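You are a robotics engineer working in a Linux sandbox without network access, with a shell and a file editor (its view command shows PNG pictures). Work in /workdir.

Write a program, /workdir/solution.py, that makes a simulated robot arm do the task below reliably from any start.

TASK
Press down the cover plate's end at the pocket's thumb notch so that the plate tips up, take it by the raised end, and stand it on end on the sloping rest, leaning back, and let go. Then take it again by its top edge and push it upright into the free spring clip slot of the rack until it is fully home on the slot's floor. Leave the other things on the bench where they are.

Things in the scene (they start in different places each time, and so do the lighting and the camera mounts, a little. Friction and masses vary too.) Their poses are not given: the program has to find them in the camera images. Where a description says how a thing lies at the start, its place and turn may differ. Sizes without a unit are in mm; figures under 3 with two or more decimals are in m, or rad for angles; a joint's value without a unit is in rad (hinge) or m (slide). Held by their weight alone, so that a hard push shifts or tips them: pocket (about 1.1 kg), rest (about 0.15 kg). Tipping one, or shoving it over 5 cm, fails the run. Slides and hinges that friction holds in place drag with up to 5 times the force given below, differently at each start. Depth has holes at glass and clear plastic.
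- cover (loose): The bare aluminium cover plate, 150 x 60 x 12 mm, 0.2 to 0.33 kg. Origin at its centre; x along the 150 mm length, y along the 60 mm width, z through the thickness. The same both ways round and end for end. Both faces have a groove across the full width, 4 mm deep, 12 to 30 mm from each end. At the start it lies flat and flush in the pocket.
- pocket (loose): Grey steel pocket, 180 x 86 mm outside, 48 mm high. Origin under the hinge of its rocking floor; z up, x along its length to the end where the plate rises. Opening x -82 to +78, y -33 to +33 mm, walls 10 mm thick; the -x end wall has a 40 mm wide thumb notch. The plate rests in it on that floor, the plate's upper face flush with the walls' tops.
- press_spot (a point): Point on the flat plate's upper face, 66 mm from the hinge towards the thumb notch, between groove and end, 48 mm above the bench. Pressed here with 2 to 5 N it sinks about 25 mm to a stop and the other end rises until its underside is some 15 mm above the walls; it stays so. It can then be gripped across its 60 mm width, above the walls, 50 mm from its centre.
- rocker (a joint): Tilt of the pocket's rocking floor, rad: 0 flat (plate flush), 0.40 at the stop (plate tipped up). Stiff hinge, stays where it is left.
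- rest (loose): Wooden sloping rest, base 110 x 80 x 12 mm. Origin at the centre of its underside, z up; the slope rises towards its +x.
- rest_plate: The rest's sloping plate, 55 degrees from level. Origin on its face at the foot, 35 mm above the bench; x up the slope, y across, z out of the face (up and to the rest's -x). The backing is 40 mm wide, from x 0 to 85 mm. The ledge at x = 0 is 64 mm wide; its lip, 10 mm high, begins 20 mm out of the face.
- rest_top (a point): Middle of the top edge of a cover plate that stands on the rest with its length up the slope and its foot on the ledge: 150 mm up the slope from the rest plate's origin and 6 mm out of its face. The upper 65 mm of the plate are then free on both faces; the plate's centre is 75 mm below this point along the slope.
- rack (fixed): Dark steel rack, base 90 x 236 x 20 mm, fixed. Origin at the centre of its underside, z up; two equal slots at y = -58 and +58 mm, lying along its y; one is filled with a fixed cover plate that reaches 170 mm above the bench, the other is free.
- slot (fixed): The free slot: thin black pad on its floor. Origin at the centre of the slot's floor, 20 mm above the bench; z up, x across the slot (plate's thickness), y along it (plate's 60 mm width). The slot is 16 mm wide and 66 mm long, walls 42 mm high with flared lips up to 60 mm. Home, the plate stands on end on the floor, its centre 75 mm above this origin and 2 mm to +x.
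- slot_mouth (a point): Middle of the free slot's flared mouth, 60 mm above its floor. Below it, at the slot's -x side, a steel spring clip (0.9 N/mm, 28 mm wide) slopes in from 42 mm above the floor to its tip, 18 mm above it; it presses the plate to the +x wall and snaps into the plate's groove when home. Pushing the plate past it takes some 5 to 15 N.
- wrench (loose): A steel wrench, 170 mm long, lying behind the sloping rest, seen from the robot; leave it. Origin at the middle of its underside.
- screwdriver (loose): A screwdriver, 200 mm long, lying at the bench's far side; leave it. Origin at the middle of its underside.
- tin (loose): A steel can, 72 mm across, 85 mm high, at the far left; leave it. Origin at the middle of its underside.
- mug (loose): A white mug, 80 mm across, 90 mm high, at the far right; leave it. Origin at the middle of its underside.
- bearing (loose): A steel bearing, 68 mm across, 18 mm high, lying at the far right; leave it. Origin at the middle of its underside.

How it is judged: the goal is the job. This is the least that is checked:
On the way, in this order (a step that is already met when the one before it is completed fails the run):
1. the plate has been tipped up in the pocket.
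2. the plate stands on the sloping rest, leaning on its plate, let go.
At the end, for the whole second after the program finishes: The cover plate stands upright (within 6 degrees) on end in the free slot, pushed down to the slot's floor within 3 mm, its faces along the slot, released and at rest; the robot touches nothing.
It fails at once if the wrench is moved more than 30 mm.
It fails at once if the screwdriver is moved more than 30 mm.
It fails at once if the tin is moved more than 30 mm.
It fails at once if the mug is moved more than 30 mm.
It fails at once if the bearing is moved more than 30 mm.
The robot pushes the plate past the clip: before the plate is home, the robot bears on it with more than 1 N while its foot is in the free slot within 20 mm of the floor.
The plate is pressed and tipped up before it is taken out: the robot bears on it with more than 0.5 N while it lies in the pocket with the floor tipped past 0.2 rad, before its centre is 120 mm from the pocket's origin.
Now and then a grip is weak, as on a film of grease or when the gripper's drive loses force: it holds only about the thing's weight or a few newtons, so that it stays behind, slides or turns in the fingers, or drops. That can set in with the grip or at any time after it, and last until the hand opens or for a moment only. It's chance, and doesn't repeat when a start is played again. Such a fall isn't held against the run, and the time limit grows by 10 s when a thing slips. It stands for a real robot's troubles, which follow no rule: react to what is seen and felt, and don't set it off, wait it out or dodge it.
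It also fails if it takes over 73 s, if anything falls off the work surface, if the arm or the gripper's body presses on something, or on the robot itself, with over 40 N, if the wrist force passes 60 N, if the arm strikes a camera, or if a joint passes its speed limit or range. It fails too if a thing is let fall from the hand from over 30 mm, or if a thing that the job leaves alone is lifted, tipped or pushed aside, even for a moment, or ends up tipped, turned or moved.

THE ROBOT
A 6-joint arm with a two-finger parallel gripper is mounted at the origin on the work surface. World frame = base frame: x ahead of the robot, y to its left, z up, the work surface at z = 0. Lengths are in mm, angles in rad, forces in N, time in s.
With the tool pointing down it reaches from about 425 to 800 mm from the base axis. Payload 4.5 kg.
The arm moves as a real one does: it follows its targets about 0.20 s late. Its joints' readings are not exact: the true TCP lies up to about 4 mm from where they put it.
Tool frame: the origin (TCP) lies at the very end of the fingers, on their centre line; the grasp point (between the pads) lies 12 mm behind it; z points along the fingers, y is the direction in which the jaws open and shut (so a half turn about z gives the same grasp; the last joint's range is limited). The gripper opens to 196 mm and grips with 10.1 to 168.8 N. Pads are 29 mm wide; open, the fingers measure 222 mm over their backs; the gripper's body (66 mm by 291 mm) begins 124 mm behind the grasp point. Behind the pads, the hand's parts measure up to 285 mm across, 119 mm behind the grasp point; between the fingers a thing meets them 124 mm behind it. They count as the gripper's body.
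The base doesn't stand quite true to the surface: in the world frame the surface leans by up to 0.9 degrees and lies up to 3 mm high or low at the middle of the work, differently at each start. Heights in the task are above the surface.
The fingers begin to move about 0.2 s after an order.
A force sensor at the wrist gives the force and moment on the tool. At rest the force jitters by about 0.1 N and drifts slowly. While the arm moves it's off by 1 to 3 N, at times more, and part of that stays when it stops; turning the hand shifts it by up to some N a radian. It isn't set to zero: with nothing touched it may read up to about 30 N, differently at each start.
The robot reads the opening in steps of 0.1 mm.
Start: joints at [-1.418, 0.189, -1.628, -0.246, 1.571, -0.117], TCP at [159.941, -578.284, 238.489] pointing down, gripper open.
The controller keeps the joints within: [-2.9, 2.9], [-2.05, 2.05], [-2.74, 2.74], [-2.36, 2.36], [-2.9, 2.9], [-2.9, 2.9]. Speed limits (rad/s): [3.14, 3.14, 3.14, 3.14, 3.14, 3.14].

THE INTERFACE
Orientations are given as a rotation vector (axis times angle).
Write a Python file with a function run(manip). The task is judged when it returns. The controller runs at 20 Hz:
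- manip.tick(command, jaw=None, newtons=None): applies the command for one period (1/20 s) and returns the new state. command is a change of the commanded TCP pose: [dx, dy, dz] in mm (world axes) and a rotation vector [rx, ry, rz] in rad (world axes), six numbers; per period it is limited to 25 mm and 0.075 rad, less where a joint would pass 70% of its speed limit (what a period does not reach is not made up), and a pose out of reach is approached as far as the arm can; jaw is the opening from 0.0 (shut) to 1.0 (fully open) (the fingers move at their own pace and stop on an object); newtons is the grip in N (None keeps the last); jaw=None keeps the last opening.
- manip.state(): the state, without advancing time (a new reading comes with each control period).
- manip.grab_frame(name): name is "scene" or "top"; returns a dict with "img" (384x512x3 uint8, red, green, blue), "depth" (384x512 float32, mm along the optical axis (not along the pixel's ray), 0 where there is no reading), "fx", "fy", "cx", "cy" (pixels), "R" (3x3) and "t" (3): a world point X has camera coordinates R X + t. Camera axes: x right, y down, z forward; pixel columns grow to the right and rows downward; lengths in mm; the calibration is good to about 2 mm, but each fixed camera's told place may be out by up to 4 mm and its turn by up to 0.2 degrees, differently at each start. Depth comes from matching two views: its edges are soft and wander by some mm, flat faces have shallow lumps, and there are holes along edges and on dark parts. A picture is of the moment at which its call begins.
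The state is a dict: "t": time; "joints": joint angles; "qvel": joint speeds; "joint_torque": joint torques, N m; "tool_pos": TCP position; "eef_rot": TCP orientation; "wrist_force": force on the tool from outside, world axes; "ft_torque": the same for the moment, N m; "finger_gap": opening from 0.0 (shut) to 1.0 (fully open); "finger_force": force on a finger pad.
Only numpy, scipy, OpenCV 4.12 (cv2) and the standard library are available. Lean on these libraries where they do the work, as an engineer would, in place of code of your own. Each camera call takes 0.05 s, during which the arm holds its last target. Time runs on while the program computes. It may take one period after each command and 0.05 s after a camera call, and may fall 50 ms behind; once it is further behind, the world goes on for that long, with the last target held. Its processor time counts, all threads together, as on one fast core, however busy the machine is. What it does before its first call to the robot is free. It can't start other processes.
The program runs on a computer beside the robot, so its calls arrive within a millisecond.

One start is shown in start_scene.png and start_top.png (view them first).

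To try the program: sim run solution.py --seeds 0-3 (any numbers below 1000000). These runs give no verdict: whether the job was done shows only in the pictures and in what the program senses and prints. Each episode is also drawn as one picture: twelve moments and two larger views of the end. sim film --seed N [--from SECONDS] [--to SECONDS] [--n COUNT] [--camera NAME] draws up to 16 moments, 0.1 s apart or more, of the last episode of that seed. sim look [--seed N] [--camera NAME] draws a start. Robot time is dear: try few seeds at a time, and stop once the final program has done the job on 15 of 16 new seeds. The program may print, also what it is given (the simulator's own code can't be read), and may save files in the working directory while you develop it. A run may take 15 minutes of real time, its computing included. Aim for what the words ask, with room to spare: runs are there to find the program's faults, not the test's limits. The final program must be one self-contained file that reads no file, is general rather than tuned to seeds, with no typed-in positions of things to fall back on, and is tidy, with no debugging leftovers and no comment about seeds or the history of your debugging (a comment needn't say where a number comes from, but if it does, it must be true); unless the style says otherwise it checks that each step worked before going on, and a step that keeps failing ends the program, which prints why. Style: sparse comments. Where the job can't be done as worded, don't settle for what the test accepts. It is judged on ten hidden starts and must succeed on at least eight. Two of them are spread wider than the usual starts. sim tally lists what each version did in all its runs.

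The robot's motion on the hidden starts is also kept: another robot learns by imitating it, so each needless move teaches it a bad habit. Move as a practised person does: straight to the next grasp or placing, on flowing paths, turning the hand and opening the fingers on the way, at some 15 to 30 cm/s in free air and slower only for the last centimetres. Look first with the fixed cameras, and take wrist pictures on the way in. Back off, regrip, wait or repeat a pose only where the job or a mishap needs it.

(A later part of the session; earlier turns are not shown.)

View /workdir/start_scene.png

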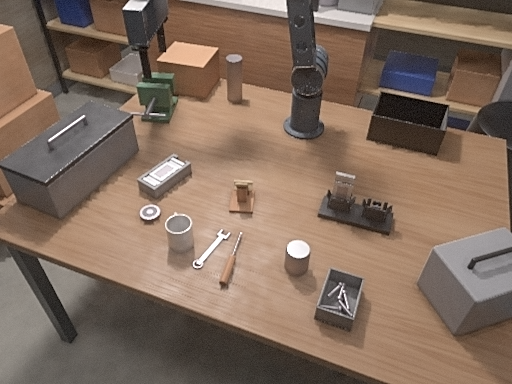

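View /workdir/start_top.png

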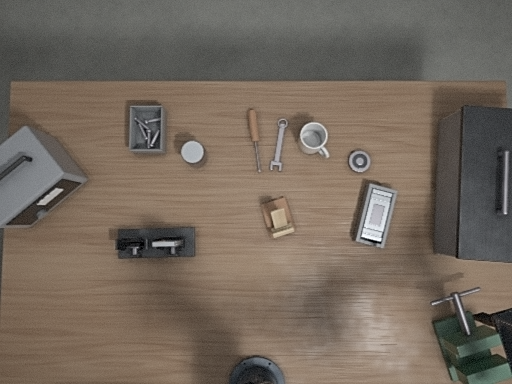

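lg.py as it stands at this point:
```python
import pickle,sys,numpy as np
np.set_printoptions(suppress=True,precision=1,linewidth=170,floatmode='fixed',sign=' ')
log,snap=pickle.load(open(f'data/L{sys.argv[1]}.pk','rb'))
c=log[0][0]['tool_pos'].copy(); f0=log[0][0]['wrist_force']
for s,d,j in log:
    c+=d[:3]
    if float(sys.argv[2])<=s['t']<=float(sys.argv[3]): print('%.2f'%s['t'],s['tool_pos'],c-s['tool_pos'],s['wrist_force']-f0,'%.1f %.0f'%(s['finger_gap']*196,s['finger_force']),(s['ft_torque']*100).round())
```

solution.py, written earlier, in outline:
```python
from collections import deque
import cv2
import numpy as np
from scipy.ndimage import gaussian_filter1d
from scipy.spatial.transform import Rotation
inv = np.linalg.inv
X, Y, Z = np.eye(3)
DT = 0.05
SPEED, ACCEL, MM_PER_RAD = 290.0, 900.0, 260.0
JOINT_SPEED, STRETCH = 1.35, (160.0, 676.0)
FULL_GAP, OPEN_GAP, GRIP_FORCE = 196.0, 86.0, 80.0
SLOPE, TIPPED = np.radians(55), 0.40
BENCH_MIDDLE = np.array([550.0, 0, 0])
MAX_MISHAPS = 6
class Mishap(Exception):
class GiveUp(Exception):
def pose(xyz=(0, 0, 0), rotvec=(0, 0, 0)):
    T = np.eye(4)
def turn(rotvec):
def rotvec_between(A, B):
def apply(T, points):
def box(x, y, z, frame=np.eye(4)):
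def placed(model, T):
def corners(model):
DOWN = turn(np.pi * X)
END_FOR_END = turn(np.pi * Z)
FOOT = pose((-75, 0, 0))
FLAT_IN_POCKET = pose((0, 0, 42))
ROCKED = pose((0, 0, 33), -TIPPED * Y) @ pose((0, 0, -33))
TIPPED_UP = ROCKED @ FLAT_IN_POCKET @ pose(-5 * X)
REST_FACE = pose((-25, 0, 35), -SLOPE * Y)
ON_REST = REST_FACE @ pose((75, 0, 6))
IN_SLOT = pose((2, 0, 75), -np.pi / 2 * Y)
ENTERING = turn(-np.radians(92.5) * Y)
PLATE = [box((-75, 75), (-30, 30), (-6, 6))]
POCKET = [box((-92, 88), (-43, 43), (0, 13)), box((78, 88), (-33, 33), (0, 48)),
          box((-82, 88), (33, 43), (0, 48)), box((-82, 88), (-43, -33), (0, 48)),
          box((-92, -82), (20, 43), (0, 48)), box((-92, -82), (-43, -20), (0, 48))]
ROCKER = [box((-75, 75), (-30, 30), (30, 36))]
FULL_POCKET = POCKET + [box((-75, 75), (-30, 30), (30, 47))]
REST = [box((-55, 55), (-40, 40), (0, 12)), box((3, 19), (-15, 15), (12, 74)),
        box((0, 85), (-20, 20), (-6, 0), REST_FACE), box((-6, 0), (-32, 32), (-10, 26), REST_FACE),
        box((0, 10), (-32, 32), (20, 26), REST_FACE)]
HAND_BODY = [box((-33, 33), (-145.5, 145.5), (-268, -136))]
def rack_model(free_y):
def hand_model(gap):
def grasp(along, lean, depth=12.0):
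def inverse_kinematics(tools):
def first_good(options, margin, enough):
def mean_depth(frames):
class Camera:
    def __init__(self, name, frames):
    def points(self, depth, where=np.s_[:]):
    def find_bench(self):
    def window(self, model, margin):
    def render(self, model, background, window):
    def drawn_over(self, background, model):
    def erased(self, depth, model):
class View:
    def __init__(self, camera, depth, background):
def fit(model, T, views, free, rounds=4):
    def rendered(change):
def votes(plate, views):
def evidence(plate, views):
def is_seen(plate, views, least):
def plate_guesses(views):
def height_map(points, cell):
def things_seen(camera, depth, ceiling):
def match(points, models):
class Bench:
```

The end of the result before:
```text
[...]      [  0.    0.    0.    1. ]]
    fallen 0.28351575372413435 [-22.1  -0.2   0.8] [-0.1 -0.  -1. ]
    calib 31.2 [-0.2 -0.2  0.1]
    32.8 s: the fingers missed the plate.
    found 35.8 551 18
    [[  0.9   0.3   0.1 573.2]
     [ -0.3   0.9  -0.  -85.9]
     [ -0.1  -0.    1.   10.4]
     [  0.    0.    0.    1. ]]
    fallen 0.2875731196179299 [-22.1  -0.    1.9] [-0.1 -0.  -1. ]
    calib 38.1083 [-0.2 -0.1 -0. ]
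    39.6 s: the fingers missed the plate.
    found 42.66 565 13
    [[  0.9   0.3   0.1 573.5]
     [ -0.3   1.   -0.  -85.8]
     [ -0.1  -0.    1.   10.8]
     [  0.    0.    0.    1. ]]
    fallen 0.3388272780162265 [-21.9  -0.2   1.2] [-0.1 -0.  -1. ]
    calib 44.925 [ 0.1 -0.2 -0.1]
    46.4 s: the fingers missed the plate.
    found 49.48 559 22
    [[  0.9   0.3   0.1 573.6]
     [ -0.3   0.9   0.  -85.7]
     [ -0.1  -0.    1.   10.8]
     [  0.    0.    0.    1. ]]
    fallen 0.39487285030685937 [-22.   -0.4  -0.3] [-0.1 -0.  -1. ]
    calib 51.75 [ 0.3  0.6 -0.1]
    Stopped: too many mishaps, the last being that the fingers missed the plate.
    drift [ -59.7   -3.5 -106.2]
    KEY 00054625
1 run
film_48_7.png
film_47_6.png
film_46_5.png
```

```bash
cd /workdir; cat > jl.py <<'E'
import pickle,sys
from solution import *
np.set_printoptions(suppress=True,precision=2,linewidth=170,floatmode='fixed',sign=' ')
log,snap=pickle.load(open(f'data/L{sys.argv[1]}.pk','rb'))
T=pose(log[0][0]['tool_pos'],log[0][0]['eef_rot'])
for k,(s,d,j) in enumerate(log):
    T[:3,:3]=turn(d[3:])[:3,:3]@T[:3,:3]; T[:3,3]+=d[:3]
    if float(sys.argv[2])<=s['t']<=float(sys.argv[3]) and k%3==0:
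        q,st=inverse_kinematics(T[None]); print('%.2f'%s['t'],s['tool_pos'].round(),T[:3,3].round(),s['joints'],q[0],st.round(),s['finger_force'].__round__())
E
python3 jl.py 7 13.5 17.5; echo; python3 jl.py 5 22.3 25.5; python3 lg.py 5 6.2 9.0 | awk 'NR%2==0'
```

View /workdir/pics/film_48_7.png

```text
13.52 [ 507.00 -121.00  243.00] [ 501.00 -114.00  244.00] [-0.40 -0.17 -2.41 -1.09  1.61 -0.11] [-0.38 -0.16 -2.55 -1.34  1.61 -0.07] [ 210.00] 80
13.67 [ 503.00 -116.00  244.00] [ 497.00 -110.00  244.00] [-0.39 -0.16 -2.51 -1.29  1.61 -0.08] [-0.37 -0.11 -2.63 -1.54  1.60 -0.05] [ 183.00] 80
13.82 [ 499.00 -112.00  243.00] [ 494.00 -106.00  244.00] [-0.38 -0.12 -2.61 -1.49  1.60 -0.06] [-0.37 -0.04 -2.70 -1.74  1.59 -0.03] [ 162.00] 80
14.02 [ 499.00 -108.00  244.00] [ 512.00 -107.00  244.00] [-0.36 -0.03 -2.68 -1.72  1.59 -0.03] [-0.34  0.11 -2.70 -1.94  1.57 -0.00] [ 163.00] 80
14.17 [ 510.00 -108.00  245.00] [ 533.00 -108.00  243.00] [-0.35  0.08 -2.69 -1.89  1.58 -0.01] [-0.32  0.27 -2.68 -2.14  1.55  0.03] [ 169.00] 80
14.32 [ 529.00 -109.00  244.00] [ 551.00 -108.00  240.00] [-0.32  0.23 -2.68 -2.08  1.56  0.02] [-0.29  0.44 -2.65 -2.34  1.52  0.06] [ 176.00] 80
14.52 [ 552.00 -108.00  243.00] [ 559.00 -105.00  223.00] [-0.29  0.41 -2.64 -2.29  1.52  0.06] [-0.27  0.65 -2.64 -2.59  1.50  0.08] [ 180.00] 80
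14.67 [ 563.00 -107.00  240.00] [ 549.00 -103.00  195.00] [-0.27  0.46 -2.62 -2.34  1.50  0.08] [-0.27  0.83 -2.66 -2.79  1.50  0.08] [ 174.00] 80
14.82 [ 566.00 -104.00  232.00] [ 534.00 -100.00  169.00] [-0.25  0.49 -2.61 -2.35  1.48  0.09] [-0.27  1.01 -2.68 -2.99  1.50  0.08] [ 167.00] 80
15.02 [559.00 -99.00 217.00] [509.00 -95.00 139.00] [-0.24  0.51 -2.63 -2.35  1.47  0.10] [-0.28  1.25 -2.71 -3.26  1.50  0.07] [ 160.00] 80
15.17 [550.00 -95.00 208.00] [488.00 -91.00 116.00] [-0.24  0.51 -2.65 -2.35  1.46  0.11] [-0.29  1.45 -2.71 -3.46  1.51  0.07] [ 159.00] 80
15.32 [538.00 -90.00 200.00] [476.00 -88.00 104.00] [-0.23  0.50 -2.68 -2.35  1.46  0.12] [-0.29  1.55 -2.71 -3.57  1.51  0.07] [ 160.00] 80
15.47 [531.00 -87.00 196.00] [475.00 -88.00  97.00] [-0.22  0.50 -2.70 -2.35  1.45  0.13] [-0.29  1.58 -2.69 -3.57  1.51  0.07] [ 166.00] 80
15.62 [529.00 -86.00 193.00] [475.00 -88.00  97.00] [-0.22  0.50 -2.71 -2.35  1.45  0.13] [-0.29  1.58 -2.69 -3.57  1.51  0.07] [ 166.00] 80
15.77 [529.00 -85.00 192.00] [475.00 -88.00  97.00] [-0.22  0.50 -2.71 -2.35  1.45  0.13] [-0.29  1.58 -2.69 -3.57  1.51  0.07] [ 166.00] 80
15.92 [529.00 -85.00 191.00] [475.00 -88.00  97.00] [-0.22  0.50 -2.71 -2.35  1.45  0.13] [-0.29  1.58 -2.69 -3.57  1.51  0.07] [ 166.00] 80
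16.07 [529.00 -85.00 191.00] [475.00 -88.00  97.00] [-0.22  0.50 -2.71 -2.35  1.45  0.13] [-0.29  1.58 -2.69 -3.57  1.51  0.07] [ 166.00] 80
16.32 [528.00 -85.00 191.00] [474.00 -87.00  91.00] [-0.22  0.50 -2.71 -2.35  1.45  0.13] [-0.29  1.60 -2.68 -3.58  1.51  0.07] [ 170.00] 80
16.47 [528.00 -84.00 188.00] [472.00 -86.00  85.00] [-0.22  0.51 -2.71 -2.35  1.45  0.13] [-0.29  1.63 -2.66 -3.60  1.51  0.07] [ 174.00] 80
16.62 [528.00 -83.00 186.00] [471.00 -86.00  83.00] [-0.21  0.51 -2.71 -2.35  1.44  0.14] [-0.29  1.64 -2.66 -3.60  1.51  0.07] [ 176.00] 80
16.77 [528.00 -83.00 185.00] [470.00 -85.00  81.00] [-0.21  0.51 -2.71 -2.35  1.44  0.14] [-0.28  1.65 -2.65 -3.61  1.51  0.07] [ 176.00] 80
16.92 [528.00 -82.00 184.00] [469.00 -85.00  79.00] [-0.21  0.52 -2.71 -2.35  1.44  0.14] [-0.28  1.66 -2.65 -3.62  1.51  0.07] [ 177.00] 80
17.07 [528.00 -81.00 183.00] [468.00 -84.00  77.00] [-0.21  0.52 -2.71 -2.35  1.44  0.14] [-0.28  1.67 -2.65 -3.62  1.51  0.07] [ 179.00] 80
17.22 [527.00 -81.00 182.00] [466.00 -84.00  75.00] [-0.21  0.52 -2.71 -2.35  1.44  0.14] [-0.28  1.68 -2.64 -3.63  1.51  0.07] [ 180.00] 80
17.37 [526.00 -80.00 181.00] [465.00 -83.00  73.00] [-0.20  0.52 -2.71 -2.35  1.44  0.14] [-0.28  1.69 -2.64 -3.64  1.51  0.07] [ 181.00] 80

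22.38 [ 539.00  128.00  243.00] [ 528.00  109.00  245.00] [ 0.20  0.03 -2.47 -1.49  1.42  0.38] [ 0.17  0.08 -2.59 -1.75  1.41  0.30] [ 195.00] 80
22.58 [ 529.00  110.00  244.00] [ 520.00   95.00  244.00] [ 0.17  0.09 -2.59 -1.76  1.42  0.30] [ 0.13  0.18 -2.69 -2.02  1.43  0.23] [ 167.00] 80
22.73 [ 523.00  100.00  244.00] [ 522.00   91.00  244.00] [ 0.14  0.16 -2.66 -1.95  1.43  0.25] [ 0.12  0.25 -2.70 -2.13  1.44  0.20] [ 161.00] 80
22.88 [ 525.00   93.00  245.00] [ 540.00   84.00  243.00] [ 0.12  0.24 -2.69 -2.10  1.44  0.21] [ 0.09  0.39 -2.69 -2.30  1.46  0.15] [ 166.00] 80
23.08 [ 543.00   85.00  245.00] [ 556.00   75.00  230.00] [ 0.09  0.38 -2.67 -2.28  1.46  0.15] [ 0.06  0.59 -2.66 -2.55  1.48  0.09] [ 173.00] 80
23.23 [ 557.00   81.00  243.00] [ 553.00   74.00  203.00] [ 0.08  0.44 -2.64 -2.34  1.47  0.12] [ 0.05  0.77 -2.67 -2.74  1.49  0.08] [ 171.00] 80
23.38 [ 564.00   80.00  235.00] [ 540.00   72.00  174.00] [ 0.07  0.48 -2.63 -2.35  1.47  0.11] [ 0.05  0.96 -2.69 -2.94  1.49  0.08] [ 166.00] 80
23.58 [ 561.00   81.00  219.00] [ 517.00   69.00  141.00] [ 0.08  0.50 -2.63 -2.35  1.47  0.11] [ 0.04  1.21 -2.70 -3.21  1.50  0.08] [ 161.00] 80
23.73 [ 553.00   82.00  208.00] [ 503.00   68.00  124.00] [ 0.09  0.51 -2.65 -2.35  1.46  0.12] [ 0.04  1.35 -2.71 -3.36  1.50  0.08] [ 160.00] 80
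23.88 [ 545.00   83.00  201.00] [ 501.00   68.00  108.00] [ 0.09  0.51 -2.67 -2.35  1.45  0.12] [ 0.04  1.42 -2.68 -3.39  1.50  0.08] [ 170.00] 80
24.03 [ 544.00   85.00  191.00] [ 498.00   68.00   88.00] [ 0.10  0.53 -2.67 -2.35  1.45  0.13] [ 0.04  1.50 -2.63 -3.43  1.50  0.08] [ 183.00] 80
24.18 [ 545.00   87.00  182.00] [ 498.00   68.00   85.00] [ 0.10  0.55 -2.66 -2.35  1.44  0.14] [ 0.04  1.51 -2.62 -3.43  1.50  0.08] [ 185.00] 80
24.33 [ 546.00   88.00  178.00] [ 498.00   68.00   85.00] [ 0.11  0.56 -2.65 -2.35  1.44  0.14] [ 0.04  1.51 -2.62 -3.43  1.50  0.08] [ 185.00] 80
24.48 [ 547.00   88.00  178.00] [ 498.00   68.00   85.00] [ 0.11  0.56 -2.65 -2.35  1.44  0.14] [ 0.04  1.51 -2.62 -3.43  1.50  0.08] [ 185.00] 80
24.63 [ 547.00   88.00  177.00] [ 498.00   68.00   85.00] [ 0.11  0.57 -2.65 -2.35  1.44  0.14] [ 0.04  1.51 -2.62 -3.43  1.50  0.08] [ 185.00] 80
24.88 [ 547.00   88.00  177.00] [ 497.00   68.00   83.00] [ 0.11  0.57 -2.65 -2.35  1.44  0.14] [ 0.04  1.52 -2.62 -3.44  1.50  0.08] [ 187.00] 80
25.03 [ 547.00   88.00  176.00] [ 495.00   68.00   77.00] [ 0.11  0.57 -2.65 -2.35  1.44  0.14] [ 0.04  1.54 -2.61 -3.45  1.50  0.08] [ 190.00] 80
25.18 [ 546.00   89.00  174.00] [ 493.00   68.00   71.00] [ 0.11  0.57 -2.65 -2.35  1.44  0.14] [ 0.04  1.57 -2.60 -3.46  1.50  0.08] [ 193.00] 80
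25.33 [ 546.00   90.00  171.00] [ 492.00   68.00   70.00] [ 0.11  0.58 -2.65 -2.35  1.43  0.15] [ 0.04  1.57 -2.60 -3.47  1.50  0.08] [ 194.00] 80
25.48 [ 546.00   90.00  170.00] [ 491.00   68.00   68.00] [ 0.12  0.58 -2.65 -2.35  1.43  0.15] [ 0.04  1.58 -2.59 -3.48  1.50  0.08] [ 195.00] 80
6.26 [ 588.6 -306.7   51.7] [ 0.3 -0.0  9.3] [ 0.4 -0.9 -1.3] 59.1 80 [ -69.0 -117.0   67.0]
6.36 [ 587.9 -306.3   54.8] [ 1.1 -0.7 24.2] [-0.5 -1.6 -3.9] 59.4 39 [-82.0 -99.0  68.0]
6.46 [ 588.0 -306.4   66.1] [ 0.9 -0.9 39.5] [ 0.2 -3.0 -5.8] 58.9 80 [ -89.0 -141.0   73.0]
6.56 [ 588.7 -306.7   85.3] [ 0.3 -0.9 49.4] [ 0.3 -2.9 -4.5] 58.9 80 [ -74.0 -130.0   69.0]
6.66 [ 589.5 -307.2  110.1] [-0.5 -0.3 50.5] [ 1.9 -1.2 -1.7] 58.9 80 [ -79.0 -125.0   69.0]
6.81 [ 590.1 -307.5  148.8] [-1.2  6.5 34.1] [-0.5 -1.8  0.3] 58.9 80 [ -88.0 -114.0   72.0]
6.91 [ 589.6 -305.2  167.2] [-0.9 16.2 23.0] [ 0.1 -2.6 -1.6] 58.9 80 [ -98.0 -116.0   73.0]
7.01 [ 589.4 -297.4  180.2] [-1.2 29.0 14.8] [ 0.9 -3.5 -1.0] 58.9 80 [-109.0 -119.0   74.0]
7.11 [ 588.7 -283.1  188.7] [-1.4 39.0 10.9] [-1.3 -3.6 -2.0] 58.9 80 [-105.0 -109.0   69.0]
7.26 [ 588.1 -251.6  197.8] [-2.4 44.0  8.5] [-0.0 -1.9 -1.1] 58.9 80 [-78.0 -94.0  57.0]
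7.36 [ 587.2 -229.6  202.4] [-2.8 46.4  8.1] [-0.5 -1.9 -1.6] 58.9 80 [-104.0  -78.0   56.0]
7.46 [ 586.2 -205.5  207.0] [-3.3 46.7  7.8] [ 0.2 -3.3 -2.0] 58.9 80 [-102.0  -66.0   50.0]
7.56 [ 584.9 -181.2  211.5] [-3.7 46.8  7.5] [-1.3 -1.7 -1.4] 58.9 80 [-106.0  -52.0   46.0]
7.71 [ 582.6 -143.7  218.0] [-4.4 46.1  7.1] [-0.6 -1.0 -2.2] 58.9 80 [-89.0 -31.0  39.0]
7.81 [ 580.7 -120.5  221.8] [-4.6 47.4  7.2] [-1.2 -2.0 -2.5] 58.9 80 [-120.0  -16.0   35.0]
7.91 [578.8 -95.8 225.8] [-5.1 47.3  7.0] [ 0.7 -2.5 -2.7] 58.9 80 [-117.0   -2.0   29.0]
8.01 [576.7 -71.1 229.6] [-5.4 47.3  6.8] [-0.4 -0.9 -2.9] 58.9 80 [-118.0   13.0   25.0]
8.16 [573.1 -33.3 235.2] [-6.0 46.5  5.8] [-1.5 -0.7 -2.4] 58.9 80 [-99.0  36.0  20.0]
8.26 [570.7  -9.3 238.3] [-6.2 45.6  3.6] [-0.5 -0.2 -2.7] 58.9 80 [-122.0   48.0   12.0]
8.36 [ 568.1   14.6  240.4] [-5.5 36.8 -1.8] [-1.0  0.1 -2.2] 58.9 80 [-109.0   63.0   10.0]
8.46 [ 565.7   34.5  239.8] [ -4.0  24.2 -10.8] [-1.8  0.9 -2.5] 58.9 80 [-99.0  78.0   9.0]
8.56 [ 564.0   48.1  235.4] [ -2.8  13.6 -32.4] [-1.8  1.6 -1.1] 58.9 80 [-102.0   84.0    5.0]
8.71 [ 562.3   58.1  216.1] [ -1.1   3.5 -13.1] [-0.9 -1.3 -5.4] 58.9 80 [-111.0  103.0    2.0]
8.81 [ 561.4   60.4  208.6] [-0.2  1.3 -5.7] [-2.0 -0.6 -4.2] 58.9 80 [-118.0   99.0   -0.0]
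8.91 [ 561.4   61.1  206.0] [-0.2  0.5 -3.0] [-2.0 -1.4 -3.4] 58.9 80 [-122.0   93.0   -2.0]
```

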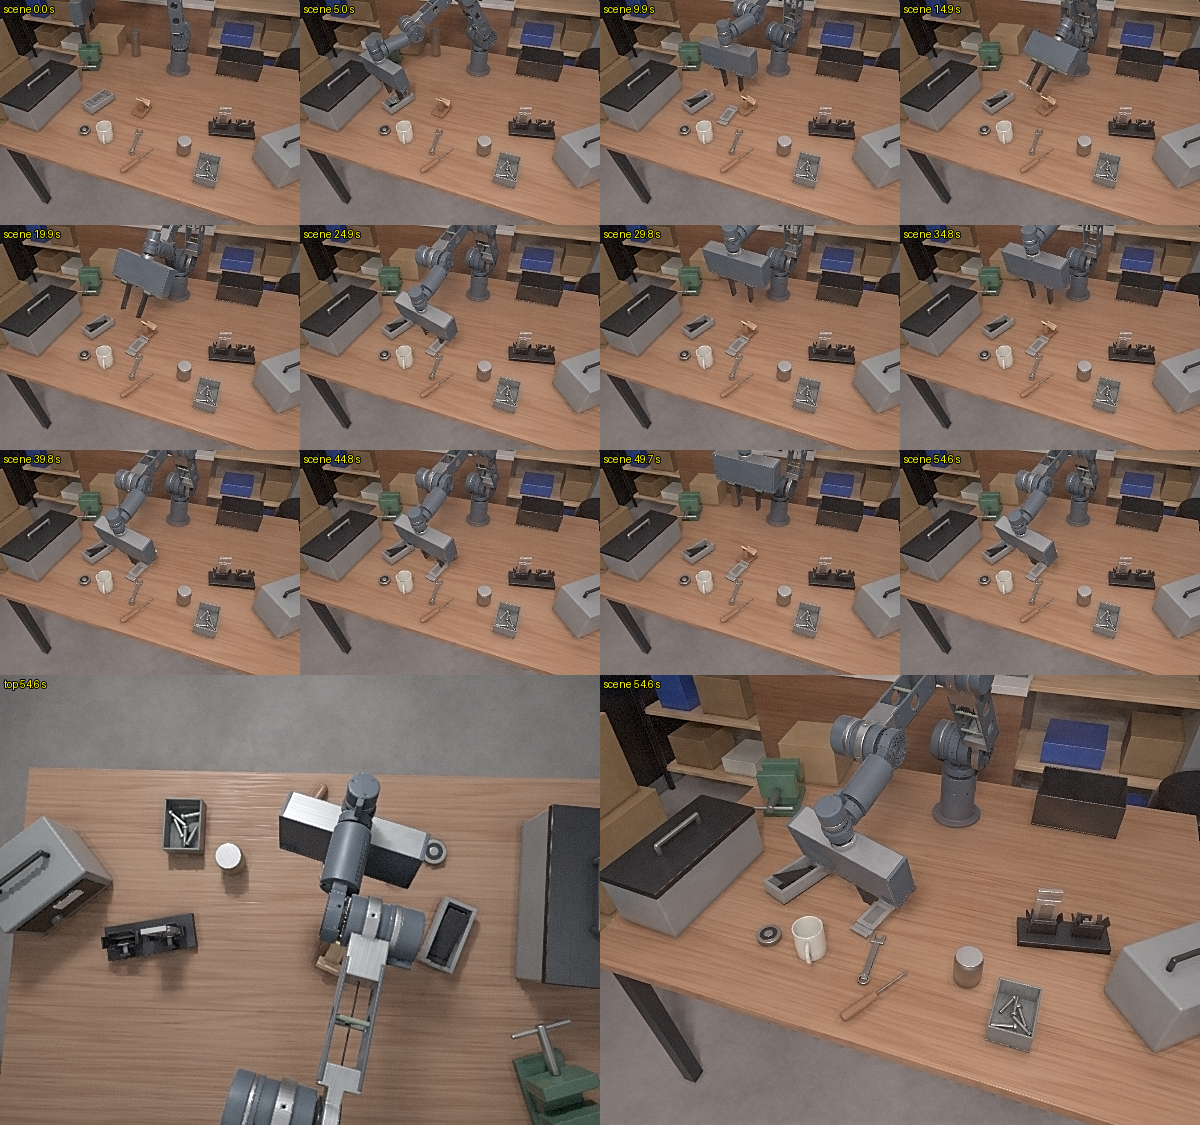

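```bash
cd /workdir; cat > pv.py <<'E'
import pickle,sys
from solution import *
np.set_printoptions(suppress=True,precision=1,linewidth=170)
s,fr=pickle.load(open(f'data/s3.pkl','rb')); cams={n:Camera(n,fr[n]) for n in fr}
for sd in sys.argv[1:]:
  log,snap=pickle.load(open(f'data/L{sd}.pk','rb'))
  for k,(T,vs) in enumerate(snap):
    if len(vs)<2 or T[2,3]<105 or k>18: continue
    views=[]
    for n,P,d,bg in vs: c=cams[n]; c.pose=P; views.append(View(c,d,bg))
    O=pose((57,0,1)); M=placed(PLATE,inv(O)); out=[]
    for free in([4],[2,4],[0,2,4]):
      for a0 in(0,-.12):
        D=inv(T@O)@fit(M,T@O@turn(a0*Y),views,free,4); out.append(np.degrees(-D[0,2]))
    print(sd,k,round(np.degrees(np.arcsin(T[2,0]))),round(T[2,3]),np.array(out),[evidence(T@O@turn(-np.radians(a)*Y)@inv(O),views) for a in(-8,-4,0,4,8,12)])
E
python3 pv.py 0 3 5 6 9 20 21 22 30
```

```text
0 6 55 121 [-0.1  0.1 -0.1 -0.1  0.  -0. ] [np.int64(50), np.int64(68), np.int64(136), np.int64(86), np.int64(48), np.int64(7)]
0 11 90 169 [0.  0.2 0.7 0.8 0.8 0.8] [np.int64(510), np.int64(561), np.int64(607), np.int64(542), np.int64(435), np.int64(233)]
3 5 55 119 [ 1.5  2.   0.2  1.  -0.4 -0.1] [np.int64(154), np.int64(162), np.int64(230), np.int64(225), np.int64(213), np.int64(93)]
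3 11 90 168 [-1.7 -1.4 -1.7 -1.  -1.2 -0.5] [np.int64(610), np.int64(634), np.int64(662), np.int64(512), np.int64(354), np.int64(153)]
5 6 60 158 [ 0.1  0.4  0.1  0.3 -0.   0.3] [np.int64(165), np.int64(259), np.int64(317), np.int64(263), np.int64(188), np.int64(116)]
5 7 60 122 [-1.4  0.2 -0.7  0.3 -0.5  0.3] [np.int64(159), np.int64(219), np.int64(264), np.int64(198), np.int64(155), np.int64(94)]
6 6 55 120 [1.1 1.4 0.1 0.2 0.6 0.7] [np.int64(117), np.int64(122), np.int64(169), np.int64(167), np.int64(126), np.int64(80)]
6 12 88 170 [ 0.9  1.  -0.2  0.1 -0.1  0. ] [np.int64(317), np.int64(417), np.int64(467), np.int64(432), np.int64(309), np.int64(201)]
9 4 55 121 [3.  4.  4.1 4.7 3.1 3.8] [np.int64(45), np.int64(44), np.int64(67), np.int64(87), np.int64(53), np.int64(-5)]
9 9 90 168 [-0.4 -0.3  1.3  1.5  1.9  2. ] [np.int64(449), np.int64(590), np.int64(746), np.int64(685), np.int64(509), np.int64(381)]
20 5 55 120 [1.1 1.3 1.9 2.1 1.4 1.6] [np.int64(5), np.int64(8), np.int64(67), np.int64(50), np.int64(2), np.int64(-46)]
20 11 89 168 [-0.2  0.5 -0.7 -0.4 -0.8 -0.6] [np.int64(603), np.int64(660), np.int64(707), np.int64(676), np.int64(553), np.int64(376)]
21 7 88 165 [-4.2 -2.1 -4.4 -1.7 -4.5 -2. ] [np.int64(335), np.int64(352), np.int64(303), np.int64(195), np.int64(136), np.int64(77)]
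22 4 55 121 [-0.   1.3 -0.   0.4  0.3  0.5] [np.int64(30), np.int64(60), np.int64(108), np.int64(106), np.int64(77), np.int64(-2)]
22 9 90 167 [-0.8  0.  -0.1  1.2 -0.5  0.7] [np.int64(620), np.int64(653), np.int64(681), np.int64(654), np.int64(545), np.int64(360)]
30 4 55 121 [1.4 1.4 1.3 1.6 0.7 0.8] [np.int64(200), np.int64(242), np.int64(304), np.int64(292), np.int64(258), np.int64(184)]
30 9 90 168 [-0.5 -0.1 -0.7 -0.4 -0.7 -0.3] [np.int64(119), np.int64(312), np.int64(410), np.int64(335), np.int64(204), np.int64(106)]
```

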